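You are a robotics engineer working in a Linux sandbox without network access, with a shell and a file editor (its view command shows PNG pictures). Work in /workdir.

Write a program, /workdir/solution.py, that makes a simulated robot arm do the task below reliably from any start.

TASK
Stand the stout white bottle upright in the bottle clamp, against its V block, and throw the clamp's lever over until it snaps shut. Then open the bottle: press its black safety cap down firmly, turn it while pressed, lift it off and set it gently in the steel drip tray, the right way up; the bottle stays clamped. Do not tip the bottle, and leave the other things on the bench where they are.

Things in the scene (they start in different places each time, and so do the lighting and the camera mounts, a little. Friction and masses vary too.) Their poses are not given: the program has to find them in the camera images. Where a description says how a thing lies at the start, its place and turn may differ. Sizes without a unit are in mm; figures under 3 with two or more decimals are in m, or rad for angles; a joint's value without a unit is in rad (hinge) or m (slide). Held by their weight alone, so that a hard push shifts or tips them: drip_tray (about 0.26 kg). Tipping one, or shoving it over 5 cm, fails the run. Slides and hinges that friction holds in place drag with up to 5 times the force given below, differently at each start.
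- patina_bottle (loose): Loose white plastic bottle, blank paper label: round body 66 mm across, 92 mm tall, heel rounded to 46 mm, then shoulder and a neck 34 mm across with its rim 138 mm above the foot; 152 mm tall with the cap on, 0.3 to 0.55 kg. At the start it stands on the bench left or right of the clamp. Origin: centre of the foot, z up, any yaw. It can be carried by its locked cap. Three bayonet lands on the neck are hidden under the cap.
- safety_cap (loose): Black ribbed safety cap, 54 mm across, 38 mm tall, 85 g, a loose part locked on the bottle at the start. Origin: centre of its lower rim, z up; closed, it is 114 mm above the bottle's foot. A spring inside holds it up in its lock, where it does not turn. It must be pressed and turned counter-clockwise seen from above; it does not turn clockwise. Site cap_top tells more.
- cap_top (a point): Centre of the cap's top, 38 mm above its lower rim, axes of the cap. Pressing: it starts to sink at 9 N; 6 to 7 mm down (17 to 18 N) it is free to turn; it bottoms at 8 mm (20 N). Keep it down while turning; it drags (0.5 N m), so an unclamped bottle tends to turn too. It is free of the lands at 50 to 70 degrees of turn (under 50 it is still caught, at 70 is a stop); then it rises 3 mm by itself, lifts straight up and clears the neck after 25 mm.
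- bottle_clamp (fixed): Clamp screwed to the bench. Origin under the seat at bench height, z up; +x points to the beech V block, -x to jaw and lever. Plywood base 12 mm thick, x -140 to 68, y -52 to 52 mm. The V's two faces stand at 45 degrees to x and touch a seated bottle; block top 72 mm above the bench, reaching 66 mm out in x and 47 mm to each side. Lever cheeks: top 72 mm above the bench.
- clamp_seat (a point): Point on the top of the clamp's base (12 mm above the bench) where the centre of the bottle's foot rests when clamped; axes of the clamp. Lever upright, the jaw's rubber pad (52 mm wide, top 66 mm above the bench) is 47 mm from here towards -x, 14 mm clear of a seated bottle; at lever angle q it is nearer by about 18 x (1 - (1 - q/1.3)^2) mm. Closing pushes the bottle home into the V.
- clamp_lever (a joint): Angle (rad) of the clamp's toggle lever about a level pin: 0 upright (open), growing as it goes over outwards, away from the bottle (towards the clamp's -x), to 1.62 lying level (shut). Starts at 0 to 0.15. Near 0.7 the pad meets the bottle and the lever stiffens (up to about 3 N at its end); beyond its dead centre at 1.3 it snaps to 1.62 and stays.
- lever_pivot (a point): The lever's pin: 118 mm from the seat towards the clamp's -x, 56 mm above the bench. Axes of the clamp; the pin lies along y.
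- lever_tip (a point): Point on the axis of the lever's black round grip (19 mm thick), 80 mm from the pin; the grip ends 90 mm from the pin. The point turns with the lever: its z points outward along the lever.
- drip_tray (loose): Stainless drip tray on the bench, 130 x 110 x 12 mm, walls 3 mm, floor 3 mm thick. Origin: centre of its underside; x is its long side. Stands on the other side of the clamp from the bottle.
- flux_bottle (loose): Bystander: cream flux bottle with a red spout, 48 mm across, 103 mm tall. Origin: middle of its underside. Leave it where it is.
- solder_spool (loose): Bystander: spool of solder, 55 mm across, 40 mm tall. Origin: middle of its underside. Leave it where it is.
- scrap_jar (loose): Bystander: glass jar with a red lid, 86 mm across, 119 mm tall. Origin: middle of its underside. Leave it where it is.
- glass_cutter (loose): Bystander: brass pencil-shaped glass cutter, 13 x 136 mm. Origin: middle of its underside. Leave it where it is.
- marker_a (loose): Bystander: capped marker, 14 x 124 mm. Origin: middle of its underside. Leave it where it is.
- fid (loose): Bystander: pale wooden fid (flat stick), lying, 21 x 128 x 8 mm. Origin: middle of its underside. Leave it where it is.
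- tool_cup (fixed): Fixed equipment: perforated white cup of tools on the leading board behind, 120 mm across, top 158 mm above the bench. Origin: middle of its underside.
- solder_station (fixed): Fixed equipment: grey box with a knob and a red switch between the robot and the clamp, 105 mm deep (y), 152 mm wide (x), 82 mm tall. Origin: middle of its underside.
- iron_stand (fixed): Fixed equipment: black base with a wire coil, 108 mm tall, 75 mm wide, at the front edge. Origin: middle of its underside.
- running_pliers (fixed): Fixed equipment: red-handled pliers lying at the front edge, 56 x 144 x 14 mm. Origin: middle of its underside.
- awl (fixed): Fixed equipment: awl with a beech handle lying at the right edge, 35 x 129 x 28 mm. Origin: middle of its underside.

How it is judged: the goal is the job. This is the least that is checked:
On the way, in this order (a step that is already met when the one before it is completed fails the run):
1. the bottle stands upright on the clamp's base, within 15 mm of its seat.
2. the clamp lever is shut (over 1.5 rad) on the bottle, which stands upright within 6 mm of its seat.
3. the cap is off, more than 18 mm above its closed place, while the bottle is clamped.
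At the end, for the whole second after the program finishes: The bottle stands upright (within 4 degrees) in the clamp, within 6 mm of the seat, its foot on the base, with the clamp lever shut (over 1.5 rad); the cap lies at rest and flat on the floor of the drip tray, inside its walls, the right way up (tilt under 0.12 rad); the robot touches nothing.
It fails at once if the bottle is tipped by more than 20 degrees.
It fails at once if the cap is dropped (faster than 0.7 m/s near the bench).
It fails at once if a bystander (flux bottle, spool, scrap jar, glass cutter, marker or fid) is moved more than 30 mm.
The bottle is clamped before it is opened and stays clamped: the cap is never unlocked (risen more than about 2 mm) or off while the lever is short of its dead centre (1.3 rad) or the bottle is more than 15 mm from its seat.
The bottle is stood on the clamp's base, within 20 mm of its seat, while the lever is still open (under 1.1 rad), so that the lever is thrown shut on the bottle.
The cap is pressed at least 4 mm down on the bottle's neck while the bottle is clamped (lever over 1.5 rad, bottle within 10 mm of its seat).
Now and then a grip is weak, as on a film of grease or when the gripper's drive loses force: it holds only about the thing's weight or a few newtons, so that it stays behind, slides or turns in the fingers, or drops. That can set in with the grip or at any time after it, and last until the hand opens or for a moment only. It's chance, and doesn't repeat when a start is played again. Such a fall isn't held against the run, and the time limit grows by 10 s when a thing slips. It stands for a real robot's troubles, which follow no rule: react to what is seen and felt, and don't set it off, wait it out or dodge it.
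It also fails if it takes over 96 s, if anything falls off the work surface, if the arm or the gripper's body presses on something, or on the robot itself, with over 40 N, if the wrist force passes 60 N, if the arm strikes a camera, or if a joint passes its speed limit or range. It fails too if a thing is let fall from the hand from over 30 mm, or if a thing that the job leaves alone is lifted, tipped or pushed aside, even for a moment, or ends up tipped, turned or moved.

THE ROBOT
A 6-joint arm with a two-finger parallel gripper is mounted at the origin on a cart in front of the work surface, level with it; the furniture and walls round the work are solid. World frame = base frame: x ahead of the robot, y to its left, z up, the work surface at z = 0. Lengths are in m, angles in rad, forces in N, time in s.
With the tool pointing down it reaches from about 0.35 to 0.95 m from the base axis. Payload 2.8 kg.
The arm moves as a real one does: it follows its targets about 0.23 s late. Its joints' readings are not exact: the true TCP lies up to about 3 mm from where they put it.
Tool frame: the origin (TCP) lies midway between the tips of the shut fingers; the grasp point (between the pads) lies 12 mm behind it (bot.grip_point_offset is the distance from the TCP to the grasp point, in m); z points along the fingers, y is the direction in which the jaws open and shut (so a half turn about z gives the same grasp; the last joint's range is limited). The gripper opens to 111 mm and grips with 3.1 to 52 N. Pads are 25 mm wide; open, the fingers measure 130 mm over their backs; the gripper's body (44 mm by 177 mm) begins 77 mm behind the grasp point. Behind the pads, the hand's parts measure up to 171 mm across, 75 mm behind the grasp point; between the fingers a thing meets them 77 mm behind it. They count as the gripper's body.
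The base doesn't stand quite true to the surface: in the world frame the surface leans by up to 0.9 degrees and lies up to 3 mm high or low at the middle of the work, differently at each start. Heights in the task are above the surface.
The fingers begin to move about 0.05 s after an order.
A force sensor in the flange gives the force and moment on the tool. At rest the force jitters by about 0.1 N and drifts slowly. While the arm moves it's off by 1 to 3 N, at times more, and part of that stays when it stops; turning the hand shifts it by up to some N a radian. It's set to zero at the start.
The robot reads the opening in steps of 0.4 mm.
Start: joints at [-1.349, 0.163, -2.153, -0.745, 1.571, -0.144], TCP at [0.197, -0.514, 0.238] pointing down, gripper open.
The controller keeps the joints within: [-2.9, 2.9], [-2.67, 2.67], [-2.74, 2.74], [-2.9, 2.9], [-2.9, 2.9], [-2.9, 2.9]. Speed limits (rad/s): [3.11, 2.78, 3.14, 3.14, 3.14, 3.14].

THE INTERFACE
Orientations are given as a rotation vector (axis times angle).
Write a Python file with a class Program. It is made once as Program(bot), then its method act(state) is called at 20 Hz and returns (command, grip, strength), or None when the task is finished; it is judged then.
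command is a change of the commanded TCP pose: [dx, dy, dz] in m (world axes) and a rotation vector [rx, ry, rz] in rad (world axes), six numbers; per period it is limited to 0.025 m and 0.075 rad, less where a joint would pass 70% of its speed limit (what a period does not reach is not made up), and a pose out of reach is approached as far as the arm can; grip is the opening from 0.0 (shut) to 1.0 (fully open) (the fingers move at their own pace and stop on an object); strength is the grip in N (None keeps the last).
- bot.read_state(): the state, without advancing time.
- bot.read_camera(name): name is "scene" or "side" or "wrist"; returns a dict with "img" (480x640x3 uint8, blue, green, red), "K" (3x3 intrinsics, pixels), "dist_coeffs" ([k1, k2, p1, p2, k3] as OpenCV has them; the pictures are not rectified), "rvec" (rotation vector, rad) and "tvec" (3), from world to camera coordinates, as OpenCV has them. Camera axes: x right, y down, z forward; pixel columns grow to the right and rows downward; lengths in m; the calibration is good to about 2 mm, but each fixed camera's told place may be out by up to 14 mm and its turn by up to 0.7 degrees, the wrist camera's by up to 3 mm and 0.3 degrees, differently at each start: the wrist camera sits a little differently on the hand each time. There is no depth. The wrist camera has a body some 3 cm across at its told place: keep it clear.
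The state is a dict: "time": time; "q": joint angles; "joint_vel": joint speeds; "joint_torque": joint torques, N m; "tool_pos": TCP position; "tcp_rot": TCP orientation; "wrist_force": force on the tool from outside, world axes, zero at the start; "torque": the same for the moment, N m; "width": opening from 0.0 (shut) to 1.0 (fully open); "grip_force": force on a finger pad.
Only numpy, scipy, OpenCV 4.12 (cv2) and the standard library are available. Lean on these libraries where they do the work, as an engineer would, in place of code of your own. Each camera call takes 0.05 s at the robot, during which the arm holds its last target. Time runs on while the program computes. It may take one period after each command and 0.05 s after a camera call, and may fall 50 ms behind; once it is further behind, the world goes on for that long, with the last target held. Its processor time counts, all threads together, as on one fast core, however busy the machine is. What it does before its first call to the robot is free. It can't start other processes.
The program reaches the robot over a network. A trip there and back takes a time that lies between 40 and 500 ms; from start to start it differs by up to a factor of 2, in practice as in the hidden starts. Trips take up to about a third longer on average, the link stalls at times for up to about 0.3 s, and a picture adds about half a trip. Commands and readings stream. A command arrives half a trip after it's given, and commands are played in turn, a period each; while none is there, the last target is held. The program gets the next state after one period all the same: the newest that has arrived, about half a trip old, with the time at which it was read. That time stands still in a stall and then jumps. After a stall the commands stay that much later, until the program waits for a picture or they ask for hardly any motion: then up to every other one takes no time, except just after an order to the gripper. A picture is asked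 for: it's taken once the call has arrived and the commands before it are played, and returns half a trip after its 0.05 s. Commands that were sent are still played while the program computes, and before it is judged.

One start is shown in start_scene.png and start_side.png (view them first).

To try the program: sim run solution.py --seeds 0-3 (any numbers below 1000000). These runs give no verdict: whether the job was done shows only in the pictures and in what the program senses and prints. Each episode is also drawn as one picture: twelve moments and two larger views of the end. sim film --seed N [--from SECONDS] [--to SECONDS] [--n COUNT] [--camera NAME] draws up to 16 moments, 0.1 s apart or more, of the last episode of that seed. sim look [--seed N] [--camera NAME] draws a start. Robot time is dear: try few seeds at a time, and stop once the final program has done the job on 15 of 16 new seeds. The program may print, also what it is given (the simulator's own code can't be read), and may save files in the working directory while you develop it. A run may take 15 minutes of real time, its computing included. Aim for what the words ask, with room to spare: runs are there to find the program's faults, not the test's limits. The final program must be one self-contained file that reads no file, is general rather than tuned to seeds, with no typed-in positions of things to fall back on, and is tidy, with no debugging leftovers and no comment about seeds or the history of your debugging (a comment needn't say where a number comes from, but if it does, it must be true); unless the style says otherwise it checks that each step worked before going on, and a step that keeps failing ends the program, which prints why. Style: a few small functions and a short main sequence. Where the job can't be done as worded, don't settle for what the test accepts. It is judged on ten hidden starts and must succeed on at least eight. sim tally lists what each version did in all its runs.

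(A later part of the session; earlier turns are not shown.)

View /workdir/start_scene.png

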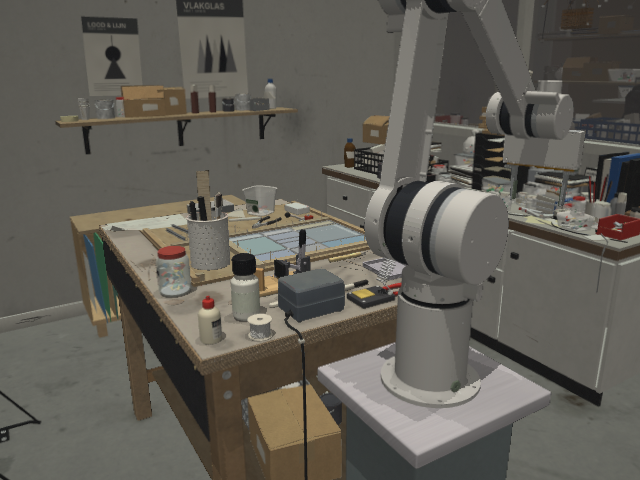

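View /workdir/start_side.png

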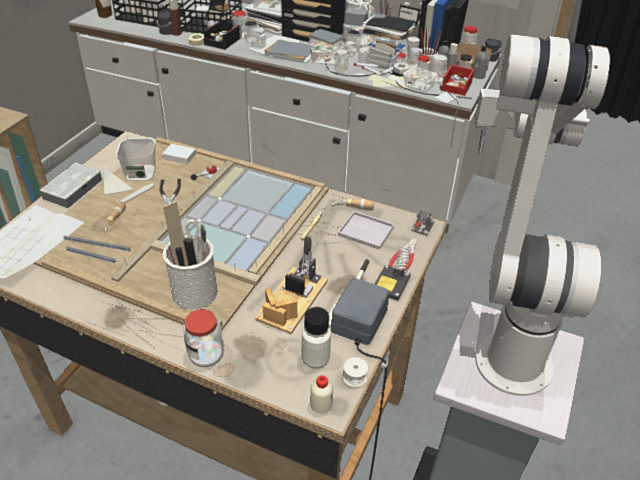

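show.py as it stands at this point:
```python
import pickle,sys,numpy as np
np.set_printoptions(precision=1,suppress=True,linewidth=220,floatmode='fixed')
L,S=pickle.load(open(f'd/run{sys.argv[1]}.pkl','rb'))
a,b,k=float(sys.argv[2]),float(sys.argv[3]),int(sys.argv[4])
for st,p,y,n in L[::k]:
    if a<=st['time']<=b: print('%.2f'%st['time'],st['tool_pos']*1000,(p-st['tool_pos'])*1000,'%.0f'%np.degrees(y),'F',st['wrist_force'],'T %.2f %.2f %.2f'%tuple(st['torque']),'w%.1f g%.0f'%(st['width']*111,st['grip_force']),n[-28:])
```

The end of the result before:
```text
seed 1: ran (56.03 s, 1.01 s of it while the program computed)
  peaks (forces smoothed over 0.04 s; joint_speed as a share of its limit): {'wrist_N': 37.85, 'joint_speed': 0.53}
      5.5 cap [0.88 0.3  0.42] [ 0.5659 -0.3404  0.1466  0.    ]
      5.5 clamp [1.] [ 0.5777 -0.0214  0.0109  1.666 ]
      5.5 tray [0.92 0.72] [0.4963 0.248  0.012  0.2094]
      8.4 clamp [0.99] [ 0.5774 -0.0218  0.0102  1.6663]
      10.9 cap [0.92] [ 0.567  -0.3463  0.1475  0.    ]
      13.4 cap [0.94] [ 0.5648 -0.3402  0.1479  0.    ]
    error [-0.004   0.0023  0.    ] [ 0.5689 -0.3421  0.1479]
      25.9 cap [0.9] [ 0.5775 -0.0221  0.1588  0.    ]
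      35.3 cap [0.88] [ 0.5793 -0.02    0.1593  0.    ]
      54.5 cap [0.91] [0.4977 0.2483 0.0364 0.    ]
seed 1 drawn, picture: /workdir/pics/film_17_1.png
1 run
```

View /workdir/pics/film_17_1.png

```bash
cd /workdir; python3 show.py 1 14.5 53 4
```

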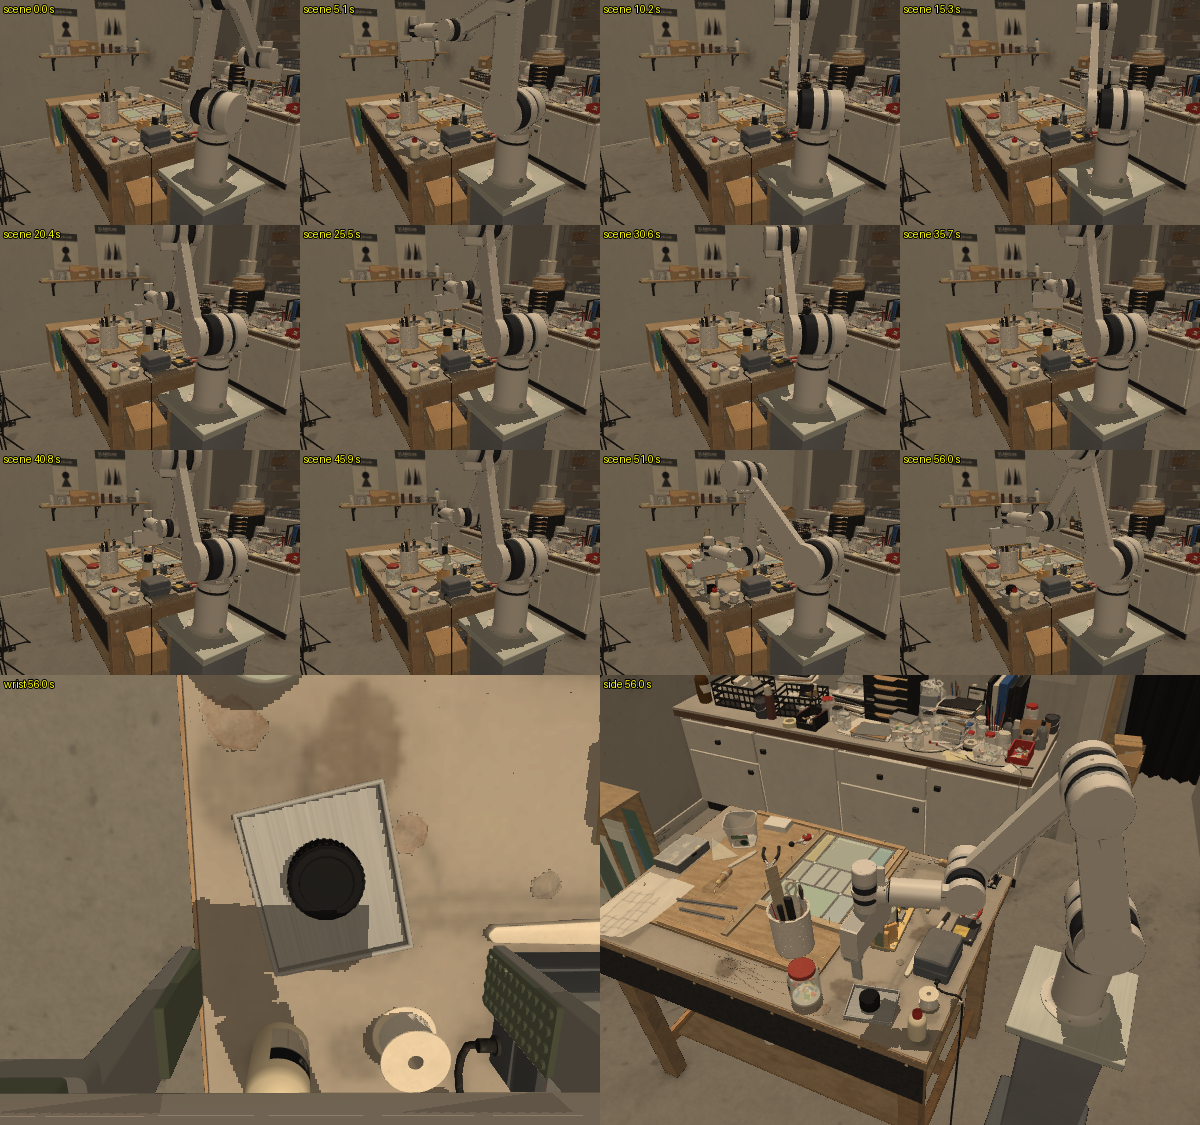

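```text
14.62 [ 569.5 -343.6  125.7] [-0.6  1.4 -9.8] 5 F [ 2.3  8.5 -0.4] T 0.05 -0.02 0.14 w75.8 g0 ip_cap/feel/settle/wait/step
14.81 [ 568.9 -343.3  118.0] [ 0.0  1.1 -2.1] 5 F [ 2.5  7.5 -0.2] T 0.04 -0.02 0.14 w75.8 g0 ip_cap/feel/settle/wait/step
15.01 [ 569.1 -343.5  118.1] [-0.2  1.3 -2.1] 5 F [2.0 7.5 0.4] T 0.03 -0.01 0.14 w75.8 g0 ttle/grip_cap/feel/wait/step
15.22 [ 568.8 -343.2  117.0] [ 0.1  1.1 -1.1] 5 F [ 1.9  7.6 -0.1] T 0.04 -0.02 0.13 w75.8 g0 e/grip_cap/fingers/wait/step
15.41 [ 568.7 -343.2  116.7] [ 0.2  1.0 -0.8] 5 F [ 2.3  7.5 -0.1] T 0.04 -0.02 0.13 w61.9 g0 e/grip_cap/fingers/wait/step
15.62 [ 568.7 -343.1  116.7] [ 0.2  1.0 -0.7] 5 F [2.0 8.4 0.7] T 0.30 0.02 0.12 w54.3 g50 e/grip_cap/fingers/wait/step
15.81 [ 568.7 -343.1  116.7] [0.2 1.0 5.2] 5 F [2.0 8.7 0.9] T 0.30 0.02 0.14 w54.3 g50 seat_bottle/move/step
16.02 [ 568.7 -343.1  116.7] [ 0.2  1.0 44.4] 5 F [2.0 8.5 0.8] T 0.31 0.01 0.13 w54.3 g50 seat_bottle/move/step
16.20 [ 564.5 -339.8  121.2] [ 4.4 -2.3 96.2] 5 F [ 1.2  8.4 -6.8] T 0.08 -0.04 0.13 w54.3 g50 seat_bottle/move/step
16.42 [ 565.5 -340.6  167.6] [  3.4  -1.5 100.4] 5 F [ 1.7  7.7 -5.5] T 0.01 -0.05 0.14 w54.3 g50 seat_bottle/move/step
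16.61 [ 566.6 -341.5  218.4] [ 2.3 -0.6 71.6] 5 F [ 2.9  7.0 -5.9] T 0.03 -0.01 0.14 w54.3 g50 seat_bottle/move/step
16.81 [ 567.3 -342.0  263.5] [ 2.5 19.8 26.5] 5 F [ 1.5  8.2 -4.7] T 0.03 0.00 0.14 w54.3 g50 seat_bottle/move/step
17.01 [ 567.4 -338.2  281.6] [ 4.4 66.8  8.4] 5 F [ 1.9  6.6 -5.3] T -0.07 0.06 0.12 w54.3 g50 seat_bottle/move/step
17.22 [ 571.4 -310.3  289.5] [  3.3 106.9   0.5] 5 F [ 2.4  6.6 -6.3] T -0.12 -0.02 0.11 w54.3 g50 seat_bottle/move/step
17.41 [ 572.4 -257.9  289.3] [  5.3 125.7   0.7] 5 F [ 1.4  5.6 -5.9] T -0.05 -0.01 0.12 w54.3 g50 seat_bottle/move/step
17.62 [ 575.8 -188.2  290.2] [  4.4 117.2  -0.2] 5 F [ 1.1  8.3 -6.1] T 0.02 -0.01 0.13 w54.3 g50 seat_bottle/move/step
17.82 [ 578.4 -122.8  290.6] [ 3.4 88.8 -0.6] 5 F [ 2.8  8.2 -7.2] T 0.07 -0.00 0.14 w54.3 g50 seat_bottle/move/step
18.01 [580.1 -70.3 290.4] [ 1.9 41.5 -2.3] 5 F [ 1.8  8.7 -5.8] T 0.16 -0.02 0.13 w54.3 g50 seat_bottle/move/step
18.22 [581.3 -37.1 290.5] [  0.7   8.4 -15.5] 5 F [ 2.3  7.9 -4.0] T 0.17 -0.01 0.12 w54.3 g50 seat_bottle/move/step
18.41 [582.0 -30.8 289.7] [  0.0   2.1 -37.3] 5 F [ 2.4  7.3 -4.2] T 0.06 0.02 0.12 w54.3 g50 seat_bottle/move/step
18.62 [582.3 -30.0 274.6] [ -0.3   1.3 -50.4] 5 F [ 2.2  8.1 -4.3] T 0.05 0.00 0.12 w54.3 g50 seat_bottle/move/step
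18.81 [582.2 -29.7 250.5] [ -0.2   1.0 -55.8] 5 F [ 2.3  7.8 -4.5] T 0.04 -0.01 0.14 w54.3 g50 seat_bottle/move/step
19.02 [582.4 -29.7 222.0] [ -0.4   1.0 -54.4] 5 F [ 1.6  7.7 -4.6] T 0.05 -0.00 0.13 w54.3 g50 seat_bottle/move/step
19.22 [582.3 -29.6 192.9] [ -0.3   0.9 -46.0] 5 F [ 2.7  7.4 -4.6] T 0.04 0.01 0.13 w54.3 g50 seat_bottle/move/step
19.41 [582.0 -29.6 167.6] [ -0.0   0.9 -30.9] 5 F [ 2.2  6.5 -5.3] T 0.04 0.00 0.11 w54.3 g50 seat_bottle/move/step
19.61 [581.7 -29.6 147.7] [  0.3   0.8 -11.5] 5 F [ 1.7  7.7 -5.1] T 0.04 -0.01 0.15 w54.3 g50 bottle/feel/settle/wait/step
19.81 [581.8 -29.6 138.7] [ 0.2  0.9 -2.5] 5 F [ 2.6  6.7 -5.4] T 0.03 -0.01 0.12 w54.3 g50 bottle/feel/settle/wait/step
20.02 [582.4 -29.5 138.0] [-0.4  0.8 -1.8] 5 F [ 2.1  7.4 -5.2] T 0.06 0.00 0.13 w54.3 g50 seat_bottle/feel/wait/step
20.22 [582.3 -28.9 137.4] [-0.3  0.8 -1.2] 5 F [ 1.8  7.8 -5.1] T 0.03 -0.00 0.12 w54.3 g50 seat_bottle/push/step
20.41 [582.1 -28.8 137.0] [-0.3  1.9 -0.8] 5 F [ 2.2  7.6 -5.6] T 0.04 0.00 0.13 w54.3 g50 seat_bottle/push/step
20.61 [582.0 -28.8 136.9] [-0.3  3.1 -0.6] 5 F [ 2.2  6.9 -5.4] T 0.02 0.01 0.12 w54.3 g50 seat_bottle/push/step
20.82 [581.9 -27.2 136.7] [-0.3  2.6 -0.5] 5 F [ 2.0  6.7 -4.8] T 0.04 -0.01 0.13 w54.3 g50 seat_bottle/push/step
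21.02 [581.7 -26.0 136.6] [-0.2  2.6 -0.3] 5 F [ 2.4  7.1 -4.9] T 0.04 -0.02 0.13 w54.3 g50 seat_bottle/push/step
21.22 [581.6 -24.9 136.4] [-0.2  2.7 -0.2] 5 F [ 3.0  6.5 -5.3] T -0.06 -0.07 0.12 w54.3 g50 seat_bottle/push/step
21.42 [581.6 -23.9 136.5] [-0.1  0.2 -0.3] 5 F [ 3.2  4.6 -4.2] T -0.79 -0.20 0.16 w54.3 g50 seat_bottle/push/step
21.62 [581.7 -23.2 136.5] [-0.1 -0.5 -0.3] 5 F [ 3.3  2.3 -3.0] T -1.37 -0.26 0.16 w54.3 g50 bottle/feel/settle/wait/step
21.82 [581.6 -23.3 136.5] [-0.1 -0.5 -0.3] 5 F [ 3.8  2.3 -2.9] T -1.37 -0.29 0.17 w54.3 g50 seat_bottle/feel/wait/step
22.02 [581.6 -23.3 136.5] [-0.1 -0.5 -1.2] 5 F [ 3.4  2.3 -3.3] T -1.36 -0.29 0.17 w54.3 g50 seat_bottle/push/step
22.20 [581.6 -23.3 136.5] [-0.1 -0.5 -2.4] 5 F [ 3.5  2.1 -2.8] T -1.36 -0.28 0.17 w54.3 g50 seat_bottle/push/step
22.41 [581.9 -23.3 136.8] [-0.4 -0.4 -3.8] 5 F [ 2.1  3.3 -7.6] T -1.22 -0.03 0.14 w54.3 g50 seat_bottle/push/step
22.62 [582.0 -23.3 135.5] [-0.5 -0.4 -3.7] 5 F [ 1.9  3.3 -1.8] T -1.19 0.05 0.14 w54.3 g50 seat_bottle/push/step
22.81 [581.9 -23.3 133.7] [-0.3 -0.4 -3.2] 5 F [ 3.0  3.1 -1.7] T -1.26 -0.10 0.14 w54.3 g50 seat_bottle/push/step
23.00 [581.8 -23.3 132.5] [-0.3 -0.4 -3.2] 5 F [ 2.5  3.1 -1.2] T -1.29 -0.13 0.15 w54.3 g50 seat_bottle/push/step
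23.22 [581.8 -23.3 131.3] [-0.3 -0.4 -3.1] 5 F [ 3.4  2.8 -1.6] T -1.31 -0.11 0.14 w54.3 g50 seat_bottle/push/step
23.42 [581.8 -23.3 130.0] [-0.3 -0.4 -3.1] 5 F [ 2.8  2.8 -1.5] T -1.31 -0.09 0.15 w54.3 g50 seat_bottle/push/step
23.62 [581.8 -23.3 128.8] [-0.3 -0.4 -3.1] 5 F [ 2.7  2.8 -1.5] T -1.33 -0.09 0.15 w54.3 g50 seat_bottle/push/step
23.82 [582.0 -23.3 127.9] [-0.5 -0.4 -0.3] 5 F [-0.6  2.7  4.3] T -1.12 0.60 0.17 w54.3 g50 seat_bottle/push/step
24.01 [582.7 -23.4 127.7] [-1.1 -0.3 -0.2] 5 F [-4.0  3.5 11.2] T -0.92 1.29 0.24 w54.3 g50 seat_bottle/settle/wait/step
24.20 [582.7 -23.4 127.7] [-1.1 -0.3 -0.1] 5 F [-3.9  3.3 10.6] T -0.91 1.28 0.23 w54.3 g50 tle/let_go/fingers/wait/step
24.42 [582.7 -22.8 127.6] [-1.1 -0.9 -0.0] 5 F [ 1.9  8.1 -0.6] T 0.04 0.01 0.14 w66.7 g0 tle/let_go/fingers/wait/step
24.62 [581.8 -22.7 126.7] [-0.3 -1.1  0.8] 5 F [ 2.5  7.9 -0.3] T 0.05 -0.02 0.14 w75.8 g0 tle/let_go/fingers/wait/step
24.80 [581.3 -22.6 126.2] [ 0.2 -1.2 14.5] 5 F [ 2.4  8.2 -0.1] T 0.05 -0.02 0.14 w75.8 g0 bottle/let_go/rise/move/step
25.02 [580.6 -23.5 128.1] [ 0.9 -0.3 50.1] 5 F [ 3.1  7.4 -0.3] T 0.04 -0.03 0.14 w75.8 g0 bottle/let_go/rise/move/step
25.21 [576.9 -23.1 142.6] [ 4.6 -0.6 57.4] 5 F [ 2.4  7.8 -0.3] T 0.04 -0.02 0.14 w75.8 g0 bottle/let_go/rise/move/step
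25.41 [578.9 -23.5 177.6] [ 2.6 -0.3 19.7] 5 F [2.8 7.3 0.8] T 0.04 -0.03 0.13 w75.8 g0 ht_cap/look/settle/wait/step
25.61 [580.2 -23.7 196.1] [ 1.3 -0.0  1.1] 5 F [2.7 7.9 0.6] T 0.04 -0.02 0.13 w93.4 g0 ht_cap/look/settle/wait/step
25.81 [580.6 -23.9 196.6] [0.9 0.2 0.6] 5 F [ 2.3  8.2 -0.2] T 0.05 -0.02 0.13 w110.2 g0 ht_cap/look/settle/wait/step
26.21 [581.4 -24.1 197.3] [  2.0 -19.9   0.6] 5 F [ 2.7  8.0 -0.6] T 0.05 -0.01 0.14 w110.6 g0 throw_lever/move/step
26.41 [582.2 -29.2 198.2] [  4.9 -52.4   1.1] 5 F [ 1.3  7.4 -1.0] T 0.10 0.01 0.12 w89.8 g0 throw_lever/move/step
26.62 [585.8 -57.5 202.7] [  3.2 -44.4  -2.7] 5 F [ 2.4  8.4 -1.0] T 0.05 -0.02 0.13 w63.9 g0 throw_lever/move/step
26.80 [588.0 -86.9 201.4] [  1.1 -15.0  -1.4] 5 F [1.5 6.6 0.7] T -0.01 -0.02 0.14 w41.5 g0 hrow_lever/fingers/wait/step
27.02 [ 588.7 -100.3  200.3] [ 0.3 -1.6 -0.3] 5 F [ 2.4  8.3 -0.0] T 0.04 -0.01 0.14 w14.8 g0 hrow_lever/fingers/wait/step
27.21 [ 589.1 -101.7  200.9] [-0.1 -0.2 -0.9] 5 F [ 2.5  7.3 -0.4] T 0.04 -0.00 0.13 w0.4 g0 hrow_lever/fingers/wait/step
27.42 [ 589.1 -102.1  201.0] [-0.1  0.2 -2.3] 5 F [ 2.5  7.8 -0.5] T 0.05 -0.01 0.14 w0.4 g0 throw_lever/move/step
27.61 [ 589.1 -102.3  200.9] [ -0.1   0.4 -26.0] 5 F [ 2.5  7.9 -0.1] T 0.03 -0.01 0.13 w0.4 g0 throw_lever/move/step
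27.81 [ 590.1 -102.7  196.8] [ -1.1   0.8 -55.5] 5 F [1.0 7.8 0.8] T 0.05 0.00 0.15 w0.4 g0 throw_lever/move/step
28.01 [ 591.9 -103.3  174.8] [ -2.9   1.4 -50.6] 5 F [3.4 6.7 1.4] T 0.04 -0.02 0.12 w0.4 g0 throw_lever/move/step
28.21 [ 591.1 -103.1  143.2] [ -1.5  -5.4 -18.9] 5 F [ 2.3  8.6 -0.4] T 0.05 -0.01 0.14 w0.4 g0 throw_lever/move/step
28.42 [ 589.8 -103.7  126.9] [  0.9 -16.1  -2.7] 5 F [ 2.2  7.1 -0.2] T 0.05 -0.01 0.13 w0.4 g0 throw_lever/move/step
28.61 [ 589.5 -110.2  126.0] [  1.6 -13.6  -1.8] 5 F [2.9 7.6 0.2] T 0.05 -0.03 0.14 w0.4 g0 throw_lever/step
28.81 [ 588.3 -119.2  123.5] [  3.6 -13.1   1.3] 5 F [3.2 7.9 0.2] T 0.03 -0.01 0.13 w0.4 g0 throw_lever/step
29.01 [ 591.4 -125.6  125.5] [  1.3 -15.1  -1.0] 5 F [ 2.5 10.6 -0.3] T 0.37 0.14 0.14 w0.4 g1 throw_lever/step
29.21 [ 592.7 -133.1  126.2] [  0.9 -16.0  -3.1] 5 F [0.6 9.9 1.1] T 0.35 0.23 0.13 w0.4 g1 throw_lever/step
29.40 [ 593.4 -141.2  125.6] [  0.9 -16.0  -5.0] 5 F [ 1.8 10.3  1.8] T 0.31 0.02 0.14 w0.4 g1 throw_lever/step
29.62 [ 594.0 -150.2  123.7] [  1.0 -14.8  -6.4] 5 F [3.4 8.8 2.0] T 0.25 -0.16 0.14 w0.4 g1 throw_lever/step
29.82 [ 594.2 -158.1  120.6] [  1.5 -14.3  -7.6] 5 F [3.0 8.8 1.7] T 0.20 -0.23 0.14 w0.4 g1 throw_lever/step
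30.01 [ 593.9 -165.1  116.2] [  2.5 -14.0  -8.5] 5 F [4.1 8.8 2.9] T 0.15 -0.23 0.14 w0.4 g1 throw_lever/step
30.22 [ 594.8 -172.6  111.8] [  2.2 -12.6 -10.0] 5 F [ 1.2 11.4  0.5] T 0.54 0.28 0.15 w0.4 g1 throw_lever/step
30.41 [ 595.8 -179.1  107.2] [  1.7 -11.5 -12.1] 5 F [ 0.1 13.4  1.1] T 0.97 0.69 0.13 w0.4 g2 throw_lever/step
30.62 [ 596.4 -185.3  101.0] [  1.6  -9.8 -13.1] 5 F [-1.5 12.2  3.0] T 1.03 0.81 0.11 w0.4 g2 throw_lever/step
30.81 [ 597.0 -190.4   94.7] [  1.3  -8.2 -14.5] 5 F [-0.8 10.7  3.3] T 0.88 0.55 0.12 w0.4 g2 throw_lever/step
31.01 [ 598.0 -195.3   88.1] [  0.6  -5.9 -16.0] 5 F [0.9 9.9 0.9] T 0.53 0.26 0.14 w0.4 g1 throw_lever/step
31.22 [ 598.5 -199.4   80.2] [  0.1  -2.4 -10.2] 5 F [1.9 8.2 0.8] T 0.08 -0.00 0.13 w0.4 g0 throw_lever/settle/wait/step
31.41 [ 598.4 -201.5   72.8] [ 0.2 -0.3 -2.7] 5 F [2.4 7.4 1.0] T 0.03 -0.02 0.14 w0.4 g0 throw_lever/settle/wait/step
31.62 [ 598.6 -202.1   71.0] [-0.1  0.3  0.7] 5 F [1.7 7.9 0.3] T 0.03 -0.03 0.12 w0.4 g0 throw_lever/rise/move/step
31.82 [ 598.9 -202.2   71.2] [-0.3  0.5 32.5] 5 F [1.5 7.9 0.3] T 0.04 -0.01 0.14 w0.4 g0 throw_lever/rise/move/step
32.02 [ 597.5 -201.7   72.8] [ 1.1 -0.1 81.4] 5 F [ 2.0  7.7 -1.4] T 0.04 -0.01 0.14 w0.4 g0 throw_lever/rise/move/step
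32.22 [ 598.7 -202.2  106.7] [-0.1  0.4 87.0] 5 F [ 1.1  6.7 -0.7] T 0.04 -0.03 0.13 w0.4 g0 throw_lever/rise/move/step
32.42 [ 600.4 -203.1  155.6] [-6.7  4.6 44.4] 5 F [ 1.4  9.2 -0.7] T 0.04 -0.02 0.13 w0.4 g0 lever/look_down_on/move/step
32.61 [ 600.8 -203.2  190.2] [-36.4  24.8   9.8] 5 F [2.8 7.0 0.6] T 0.03 -0.03 0.11 w5.6 g0 lever/look_down_on/move/step
32.82 [ 590.7 -198.4  199.5] [-59.1  42.2   0.5] 5 F [ 3.4  8.4 -0.5] T 0.03 -0.05 0.14 w29.9 g0 lever/look_down_on/move/step
33.01 [ 560.9 -182.2  198.5] [-39.7  33.2   1.5] 5 F [0.1 8.7 1.8] T 0.03 -0.01 0.12 w53.5 g0 own_on/look/settle/wait/step
33.21 [ 533.7 -163.3  200.8] [-12.5  14.2  -0.8] 5 F [ 1.9  7.0 -0.1] T 0.06 0.02 0.13 w78.2 g0 own_on/look/settle/wait/step
33.40 [ 523.8 -154.4  201.2] [-2.6  5.3 -1.2] 5 F [ 2.2  7.1 -1.1] T 0.05 -0.00 0.12 w101.8 g0 own_on/look/settle/wait/step
33.62 [ 521.6 -150.5  199.7] [-0.4  1.4  0.3] 5 F [2.0 7.7 0.1] T 0.04 -0.01 0.15 w111.0 g0 own_on/look/settle/wait/step
34.04 [ 521.3 -149.5  200.5] [10.5 22.4 -1.0] -0 F [ 2.3  7.3 -0.4] T 0.04 -0.01 0.14 w111.0 g0 sight_cap/move/step
34.23 [ 522.8 -144.1  200.5] [31.5 64.0 -2.1] -12 F [1.7 5.4 0.4] T -0.00 0.00 0.13 w111.0 g0 sight_cap/move/step
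34.43 [ 535.3 -115.5  202.3] [40.0 78.7 -4.8] -23 F [ 2.6  5.2 -1.1] T -0.00 -0.01 0.11 w111.0 g0 sight_cap/move/step
34.64 [559.1 -70.4 202.6] [22.5 46.7 -5.4] -26 F [2.4 5.2 2.1] T 0.05 -0.02 0.10 w111.0 g0 ht_cap/look/settle/wait/step
34.84 [574.7 -35.9 200.9] [ 6.9 12.2 -3.7] -26 F [ 2.2  3.7 -0.5] T 0.08 -0.04 0.08 w111.0 g0 ht_cap/look/settle/wait/step
35.04 [579.3 -25.5 200.4] [ 2.2  1.8 -3.2] -26 F [ 2.6  4.1 -0.5] T 0.04 -0.01 0.07 w111.0 g0 ht_cap/look/settle/wait/step
35.24 [581.1 -24.5 199.0] [ 0.4  0.8 -1.7] -26 F [2.0 4.3 0.2] T 0.02 -0.02 0.08 w111.0 g0 ht_cap/look/settle/wait/step
35.62 [581.6 -24.2 198.0] [ 0.3  0.4 -4.8] -26 F [2.1 4.1 0.1] T 0.02 -0.01 0.08 w111.0 g0 open_cap/grip_cap/move/step
35.82 [581.6 -24.1 197.4] [  0.2   0.3 -28.5] -26 F [2.3 4.1 0.6] T 0.02 -0.01 0.07 w94.6 g0 open_cap/grip_cap/move/step
36.02 [585.4 -24.7 189.9] [ -3.5   0.9 -48.0] -26 F [2.6 3.6 0.8] T 0.01 -0.06 0.08 w76.6 g0 open_cap/grip_cap/move/step
36.21 [584.4 -24.6 164.6] [ -2.6   0.8 -31.3] -26 F [ 2.6  4.1 -1.1] T 0.02 -0.02 0.08 w75.8 g0 ip_cap/feel/settle/wait/step
36.41 [583.4 -24.4 141.1] [-1.5  0.6 -7.9] -26 F [ 3.9  2.8 -0.0] T 0.01 -0.03 0.08 w75.8 g0 ip_cap/feel/settle/wait/step
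36.61 [582.6 -24.4 135.4] [-0.7  0.6 -2.1] -26 F [ 2.6  4.3 -0.3] T 0.03 -0.02 0.10 w75.8 g0 ip_cap/feel/settle/wait/step
36.80 [582.6 -24.4 135.6] [-0.8  0.6 -2.4] -26 F [ 2.6  4.0 -0.1] T 0.03 -0.02 0.07 w75.8 g0 _cap/grip_cap/feel/wait/step
37.00 [582.1 -24.3 134.2] [-0.2  0.5 -0.9] -26 F [2.7 3.6 0.5] T 0.00 -0.02 0.08 w75.8 g0 p/grip_cap/fingers/wait/step
37.22 [582.0 -24.3 133.9] [-0.1  0.5 -0.7] -26 F [3.0 3.7 0.4] T 0.01 -0.03 0.08 w67.5 g0 p/grip_cap/fingers/wait/step
37.41 [582.0 -24.2 134.0] [-0.2  0.4 -0.7] -26 F [ 4.6  7.5 -0.5] T 0.74 -0.38 0.07 w54.3 g50 p/grip_cap/fingers/wait/step
37.62 [582.0 -24.2 134.0] [-0.2  0.4 -1.3] -26 F [ 4.6  7.4 -0.6] T 0.74 -0.38 0.07 w54.3 g50 open_cap/push/step
37.81 [582.0 -24.2 134.0] [-0.2  0.4 -2.5] -26 F [ 4.7  7.4 -0.4] T 0.75 -0.38 0.07 w54.3 g50 open_cap/push/step
38.00 [582.6 -24.3 133.8] [-0.7  0.5 -3.6] -26 F [-3.4  9.5 10.7] T 1.04 1.25 0.08 w54.3 g50 open_cap/push/step
38.22 [582.6 -24.3 132.8] [-0.7  0.5 -3.7] -26 F [-2.6  9.2 11.5] T 1.00 1.13 0.09 w54.3 g50 open_cap/push/step
38.41 [582.6 -24.3 131.7] [-0.7  0.5 -3.9] -26 F [-3.0  8.9 12.9] T 1.01 1.32 0.08 w54.3 g50 open_cap/push/step
38.62 [582.6 -24.3 130.6] [-0.8  0.5 -3.9] -26 F [-4.3  9.7 14.1] T 1.04 1.50 0.10 w54.3 g50 open_cap/push/step
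38.82 [582.7 -24.3 129.5] [-0.8  0.5 -4.0] -26 F [-5.3  9.6 16.2] T 1.04 1.66 0.12 w54.3 g50 open_cap/push/step
39.01 [582.7 -24.3 128.4] [-0.9  0.5 -4.2] -26 F [-6.5  9.9 17.1] T 1.05 1.82 0.12 w54.3 g50 open_cap/push/step
39.22 [582.8 -24.4 127.3] [-1.0  0.6 -4.2] -26 F [-7.8 10.2 18.9] T 1.05 2.01 0.13 w54.3 g50 open_cap/push/step
39.42 [582.9 -24.4 126.2] [-1.0  0.6 -4.4] -26 F [-9.0  9.8 19.9] T 1.05 2.20 0.12 w54.3 g50 open_cap/push/step
39.62 [583.5 -24.5 125.8] [-1.6  0.7 -0.7] -26 F [-13.8   8.7  29.7] T 0.89 3.31 0.14 w54.3 g50 open_cap/settle/wait/step
39.80 [583.7 -24.6 125.7] [-1.9  0.8 -0.6] -26 F [-16.3   8.7  33.3] T 0.78 3.67 0.15 w54.3 g50 open_cap/settle/wait/step
40.00 [583.7 -24.6 125.8] [-1.9  0.8 -0.7] -20 F [-16.3   8.7  33.1] T 0.80 3.68 0.15 w54.3 g50 open_cap/step
40.21 [583.7 -24.6 125.8] [-1.9  0.8 -0.7] -13 F [-13.4   9.1  30.8] T 0.78 2.94 -0.10 w54.3 g50 open_cap/step
40.41 [583.8 -24.6 125.8] [-2.0  0.8 -0.7] -7 F [-3.1  8.3 24.5] T 0.67 1.27 -0.11 w54.3 g50 open_cap/step
40.62 [583.8 -24.6 125.8] [-2.0  0.8 -0.7] -0 F [ 0.5  8.2 20.0] T 0.57 0.55 -0.09 w54.3 g50 open_cap/step
40.81 [583.8 -24.6 125.8] [-2.0  0.8 -0.7] 6 F [ 1.9  8.8 19.4] T 0.50 0.14 -0.10 w54.3 g50 open_cap/step
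41.01 [583.8 -24.5 125.8] [-2.0  0.7 -0.7] 12 F [ 0.8 13.1 20.8] T 1.10 0.48 -0.14 w54.3 g50 open_cap/step
41.21 [583.8 -24.5 125.8] [-2.0  0.7 -0.7] 19 F [-1.0 12.3 21.9] T 1.20 0.72 -0.12 w54.3 g50 open_cap/step
41.42 [583.8 -24.5 125.8] [-2.0  0.7 -0.7] 25 F [-0.7 12.8 22.0] T 1.08 0.44 -0.06 w54.3 g50 open_cap/step
41.61 [583.8 -24.5 125.8] [-2.0  0.7 -0.7] 32 F [ 1.0 12.7 20.4] T 1.01 0.26 -0.06 w54.3 g50 open_cap/step
41.82 [583.9 -24.3 125.8] [-2.0  0.5 -0.7] 38 F [-1.7 13.8 22.2] T 1.18 0.55 -0.10 w54.3 g50 open_cap/step
42.01 [583.9 -24.2 125.8] [-2.0  0.4 -0.7] 38 F [-3.6 16.9 23.7] T 1.41 1.00 -0.11 w54.3 g50 open_cap/settle/wait/step
42.21 [583.9 -24.2 125.8] [-2.0  0.4 -0.7] 38 F [-5.7 16.2 24.7] T 1.40 1.23 -0.09 w54.3 g50 open_cap/settle/wait/step
42.42 [583.9 -24.2 125.8] [-2.0  0.4 -0.7] 38 F [-5.8 16.8 24.4] T 1.38 1.24 -0.08 w54.3 g50 open_cap/settle/wait/step
42.61 [583.9 -24.2 125.8] [-2.0  0.4  0.0] 38 F [-5.9 16.8 24.4] T 1.38 1.25 -0.08 w54.3 g50 open_cap/push/step
42.80 [583.9 -24.2 125.8] [-2.0  0.4  3.1] 38 F [-5.6 16.6 24.1] T 1.40 1.25 -0.09 w54.3 g50 open_cap/push/step
43.01 [583.5 -24.1 125.9] [-1.7  0.3  6.0] 38 F [ 1.0 14.7 16.8] T 1.00 -0.10 -0.00 w54.3 g50 open_cap/push/step
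43.22 [583.1 -24.1 128.3] [-1.3  0.3  6.5] 38 F [ 7.6 13.6 14.3] T 0.65 -1.42 -0.01 w54.3 g50 open_cap/push/step
43.42 [582.6 -24.1 130.9] [-0.7  0.3  7.0] 38 F [13.2  9.9 11.7] T 0.11 -2.37 0.03 w54.3 g50 open_cap/push/step
43.62 [581.2 -23.8 132.5] [0.7 0.0 8.3] 38 F [8.2 9.1 9.8] T -0.10 -1.42 0.14 w54.3 g50 open_cap/push/step
43.82 [580.6 -23.7 134.8] [ 1.2 -0.1  8.3] 38 F [9.2 8.9 6.7] T -0.10 -1.46 0.12 w54.3 g50 open_cap/push/step
44.02 [580.4 -23.7 136.9] [ 1.5 -0.1  8.4] 38 F [10.2  8.8  3.1] T -0.19 -1.97 0.11 w54.3 g50 open_cap/push/step
44.22 [579.6 -23.6 138.2] [ 2.2 -0.2  7.1] 38 F [14.1  7.9 -5.5] T -0.40 -2.75 0.10 w54.3 g50 open_cap/push/step
44.42 [579.7 -23.6 139.9] [ 2.2 -0.2  5.4] 38 F [12.9  9.1 -5.4] T -0.32 -2.61 0.12 w54.3 g50 open_cap/push/step
44.62 [579.6 -23.6 140.2] [ 2.2 -0.2  5.2] 38 F [13.5  8.5 -5.8] T -0.33 -2.69 0.11 w54.3 g50 open_cap/push/step
44.82 [579.6 -23.6 140.2] [ 2.2 -0.2 14.2] 38 F [13.7  8.3 -6.3] T -0.35 -2.72 0.12 w54.3 g50 open_cap/move/step
45.02 [579.5 -23.6 141.7] [ 2.4 -0.2 29.6] 38 F [15.5  7.6 -6.5] T -0.46 -2.99 0.13 w54.3 g50 open_cap/move/step
45.22 [578.6 -23.4 151.7] [ 3.3 -0.5 28.7] 38 F [ 1.3 11.2 -2.1] T 0.30 -0.32 0.16 w54.3 g50 open_cap/move/step
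45.41 [579.9 -23.6 168.8] [-2.3 13.8 11.5] 36 F [ 0.1 10.5  0.2] T 0.05 -0.01 0.15 w54.3 g50 set_cap_down/move/step
45.62 [581.0 -21.8 179.5] [-14.3  48.2   0.8] 31 F [ 0.2  9.2 -0.7] T 0.00 0.01 0.15 w54.3 g50 set_cap_down/move/step
45.82 [578.4  -2.3 182.6] [-26.9  78.8  -2.2] 24 F [ 0.8  9.4 -0.5] T 0.02 -0.04 0.16 w54.3 g50 set_cap_down/move/step
46.01 [566.0  34.5 181.1] [-31.2  97.3  -0.8] 16 F [ 2.2  7.5 -1.3] T 0.02 -0.02 0.15 w54.3 g50 set_cap_down/move/step
46.22 [551.0  86.8 181.6] [-32.0  97.1  -1.3] 9 F [ 1.3 10.2  0.0] T 0.05 -0.01 0.13 w54.3 g50 set_cap_down/move/step
46.41 [535.6 138.7 181.8] [-28.8  85.7  -1.4] 3 F [-0.1 11.5 -3.0] T 0.06 -0.01 0.14 w54.3 g50 set_cap_down/move/step
46.61 [519.7 188.3 181.8] [-19.1  56.4  -1.5] 0 F [0.8 8.2 0.1] T 0.08 -0.02 0.12 w54.3 g50 set_cap_down/move/step
46.81 [505.5 224.4 182.1] [-5.2 21.2 -7.4] -0 F [ 2.3  6.5 -2.0] T 0.07 0.02 0.12 w54.3 g50 set_cap_down/move/step
47.02 [500.3 241.4 182.6] [ -0.0   4.3 -29.6] -0 F [ 1.9  7.7 -0.3] T 0.05 0.01 0.13 w54.3 g50 set_cap_down/move/step
47.22 [504.0 245.6 173.8] [ -3.7   0.1 -52.6] -0 F [1.9 7.2 1.4] T 0.04 -0.06 0.11 w54.3 g50 set_cap_down/move/step
47.42 [504.1 246.1 149.2] [ -3.8  -0.4 -63.1] -0 F [3.4 6.2 0.7] T 0.04 -0.01 0.12 w54.3 g50 set_cap_down/move/step
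47.61 [504.3 246.3 118.5] [ -4.0  -0.6 -64.1] -0 F [ 3.0  6.5 -0.4] T 0.03 -0.02 0.14 w54.3 g50 set_cap_down/move/step
47.81 [504.1 246.2  83.8] [ -3.8  -0.5 -51.1] -0 F [2.5 7.0 0.8] T 0.04 -0.03 0.13 w54.3 g50 set_cap_down/move/step
48.01 [503.2 245.9  53.0] [ -2.9  -0.2 -26.0] -0 F [3.4 6.9 1.7] T 0.03 -0.03 0.12 w54.3 g50 p_down/feel/settle/wait/step
48.21 [501.2 245.3  33.0] [-0.9  0.4 -6.0] -0 F [ 4.1  7.5 -1.9] T 0.04 -0.02 0.12 w54.3 g50 p_down/feel/settle/wait/step
48.41 [501.8 245.2  29.5] [-1.5  0.4 -2.5] -0 F [2.9 7.2 0.0] T 0.03 -0.03 0.13 w54.3 g50 p_down/feel/settle/wait/step
48.61 [501.8 246.0  29.4] [-1.5 -0.3 -2.4] -0 F [ 2.1  6.9 -0.4] T 0.05 -0.01 0.12 w54.3 g50 set_cap_down/feel/wait/step
48.82 [500.4 245.6  27.9] [-0.1  0.1 -1.5] -0 F [ 2.6  7.3 -0.6] T 0.04 -0.01 0.13 w54.3 g50 set_cap_down/push/step
49.01 [500.4 245.6  27.7] [-0.1  0.1 -2.5] -0 F [ 3.1  6.9 -0.1] T 0.03 -0.02 0.12 w54.3 g50 set_cap_down/push/step
49.21 [500.2 245.5  26.8] [ 0.1  0.2 -2.8] -0 F [ 2.8  7.0 -0.2] T 0.03 -0.05 0.13 w54.3 g50 set_cap_down/push/step
49.41 [499.9 245.5  25.4] [ 0.4  0.2 -2.6] -0 F [ 2.7  6.7 -1.2] T 0.04 -0.02 0.13 w54.3 g50 set_cap_down/push/step
49.62 [499.7 245.4  24.1] [ 0.6  0.3 -2.5] -0 F [ 2.5  6.8 -0.2] T 0.03 -0.03 0.13 w54.3 g50 set_cap_down/push/step
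49.82 [499.5 245.1  22.8] [ 0.8  0.5 -2.4] -0 F [2.6 6.6 0.3] T 0.03 -0.04 0.11 w54.3 g50 set_cap_down/push/step
50.02 [499.2 245.1  21.4] [ 1.1  0.6 -2.2] -0 F [ 2.5  6.9 -0.1] T 0.03 -0.02 0.12 w54.3 g50 set_cap_down/push/step
50.22 [499.0 245.0  20.1] [ 1.3  0.7 -2.1] -0 F [ 2.5  6.7 -0.3] T 0.03 -0.04 0.11 w54.3 g50 set_cap_down/push/step
50.41 [498.7 244.9  18.9] [ 1.6  0.8 -2.1] -0 F [2.5 7.0 0.7] T 0.03 -0.04 0.13 w54.3 g50 set_cap_down/push/step
50.61 [499.9 245.3  18.2] [ 0.4  0.4 -2.6] -0 F [3.2 6.3 1.1] T 0.03 -0.04 0.11 w54.3 g50 set_cap_down/push/step
50.80 [500.2 245.4  17.2] [ 0.1  0.3 -2.8] -0 F [2.9 6.7 0.5] T 0.04 -0.03 0.12 w54.3 g50 set_cap_down/push/step
51.01 [500.3 245.4  16.0] [ 0.1  0.3 -2.8] -0 F [2.7 7.4 0.1] T 0.04 -0.03 0.14 w54.3 g50 set_cap_down/push/step
51.21 [500.3 245.4  14.8] [ 0.0  0.3 -2.8] -0 F [ 2.3  7.4 -0.8] T 0.04 -0.01 0.13 w54.3 g50 set_cap_down/push/step
51.42 [500.3 245.4  13.6] [ 0.0  0.3 -2.8] -0 F [ 2.6  7.6 -0.4] T 0.04 -0.02 0.14 w54.3 g50 set_cap_down/push/step
51.61 [500.3 245.4  12.4] [-0.0  0.3 -2.8] -0 F [ 2.4  7.4 -0.8] T 0.04 -0.01 0.13 w54.3 g50 set_cap_down/push/step
51.80 [500.8 245.6  11.7] [-0.5  0.1 -1.1] -0 F [1.4 7.0 6.1] T 0.06 0.27 0.15 w54.3 g50 et_cap_down/settle/wait/step
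52.02 [501.6 245.8  11.7] [-1.3 -0.2 -1.0] -0 F [-0.2  6.4 11.9] T 0.07 0.54 0.14 w54.3 g50 et_cap_down/settle/wait/step
52.21 [501.6 245.8  11.7] [-1.3 -0.2 -1.0] -0 F [-0.1  6.4 11.8] T 0.08 0.54 0.14 w54.3 g50 own/let_go/fingers/wait/step
52.41 [501.5 245.8  11.6] [-1.2 -0.2 -0.9] -0 F [2.5 7.0 0.2] T 0.04 -0.03 0.12 w72.6 g0 own/let_go/fingers/wait/step
52.61 [501.5 245.8  11.5] [-1.2 -0.2 -0.9] -0 F [2.5 6.8 0.4] T 0.04 -0.02 0.12 w75.8 g0 own/let_go/fingers/wait/step
52.82 [500.8 245.6  10.8] [-0.5  0.1 23.7] -0 F [2.4 7.2 0.2] T 0.03 -0.02 0.12 w75.8 g0 p_down/let_go/rise/move/step
```

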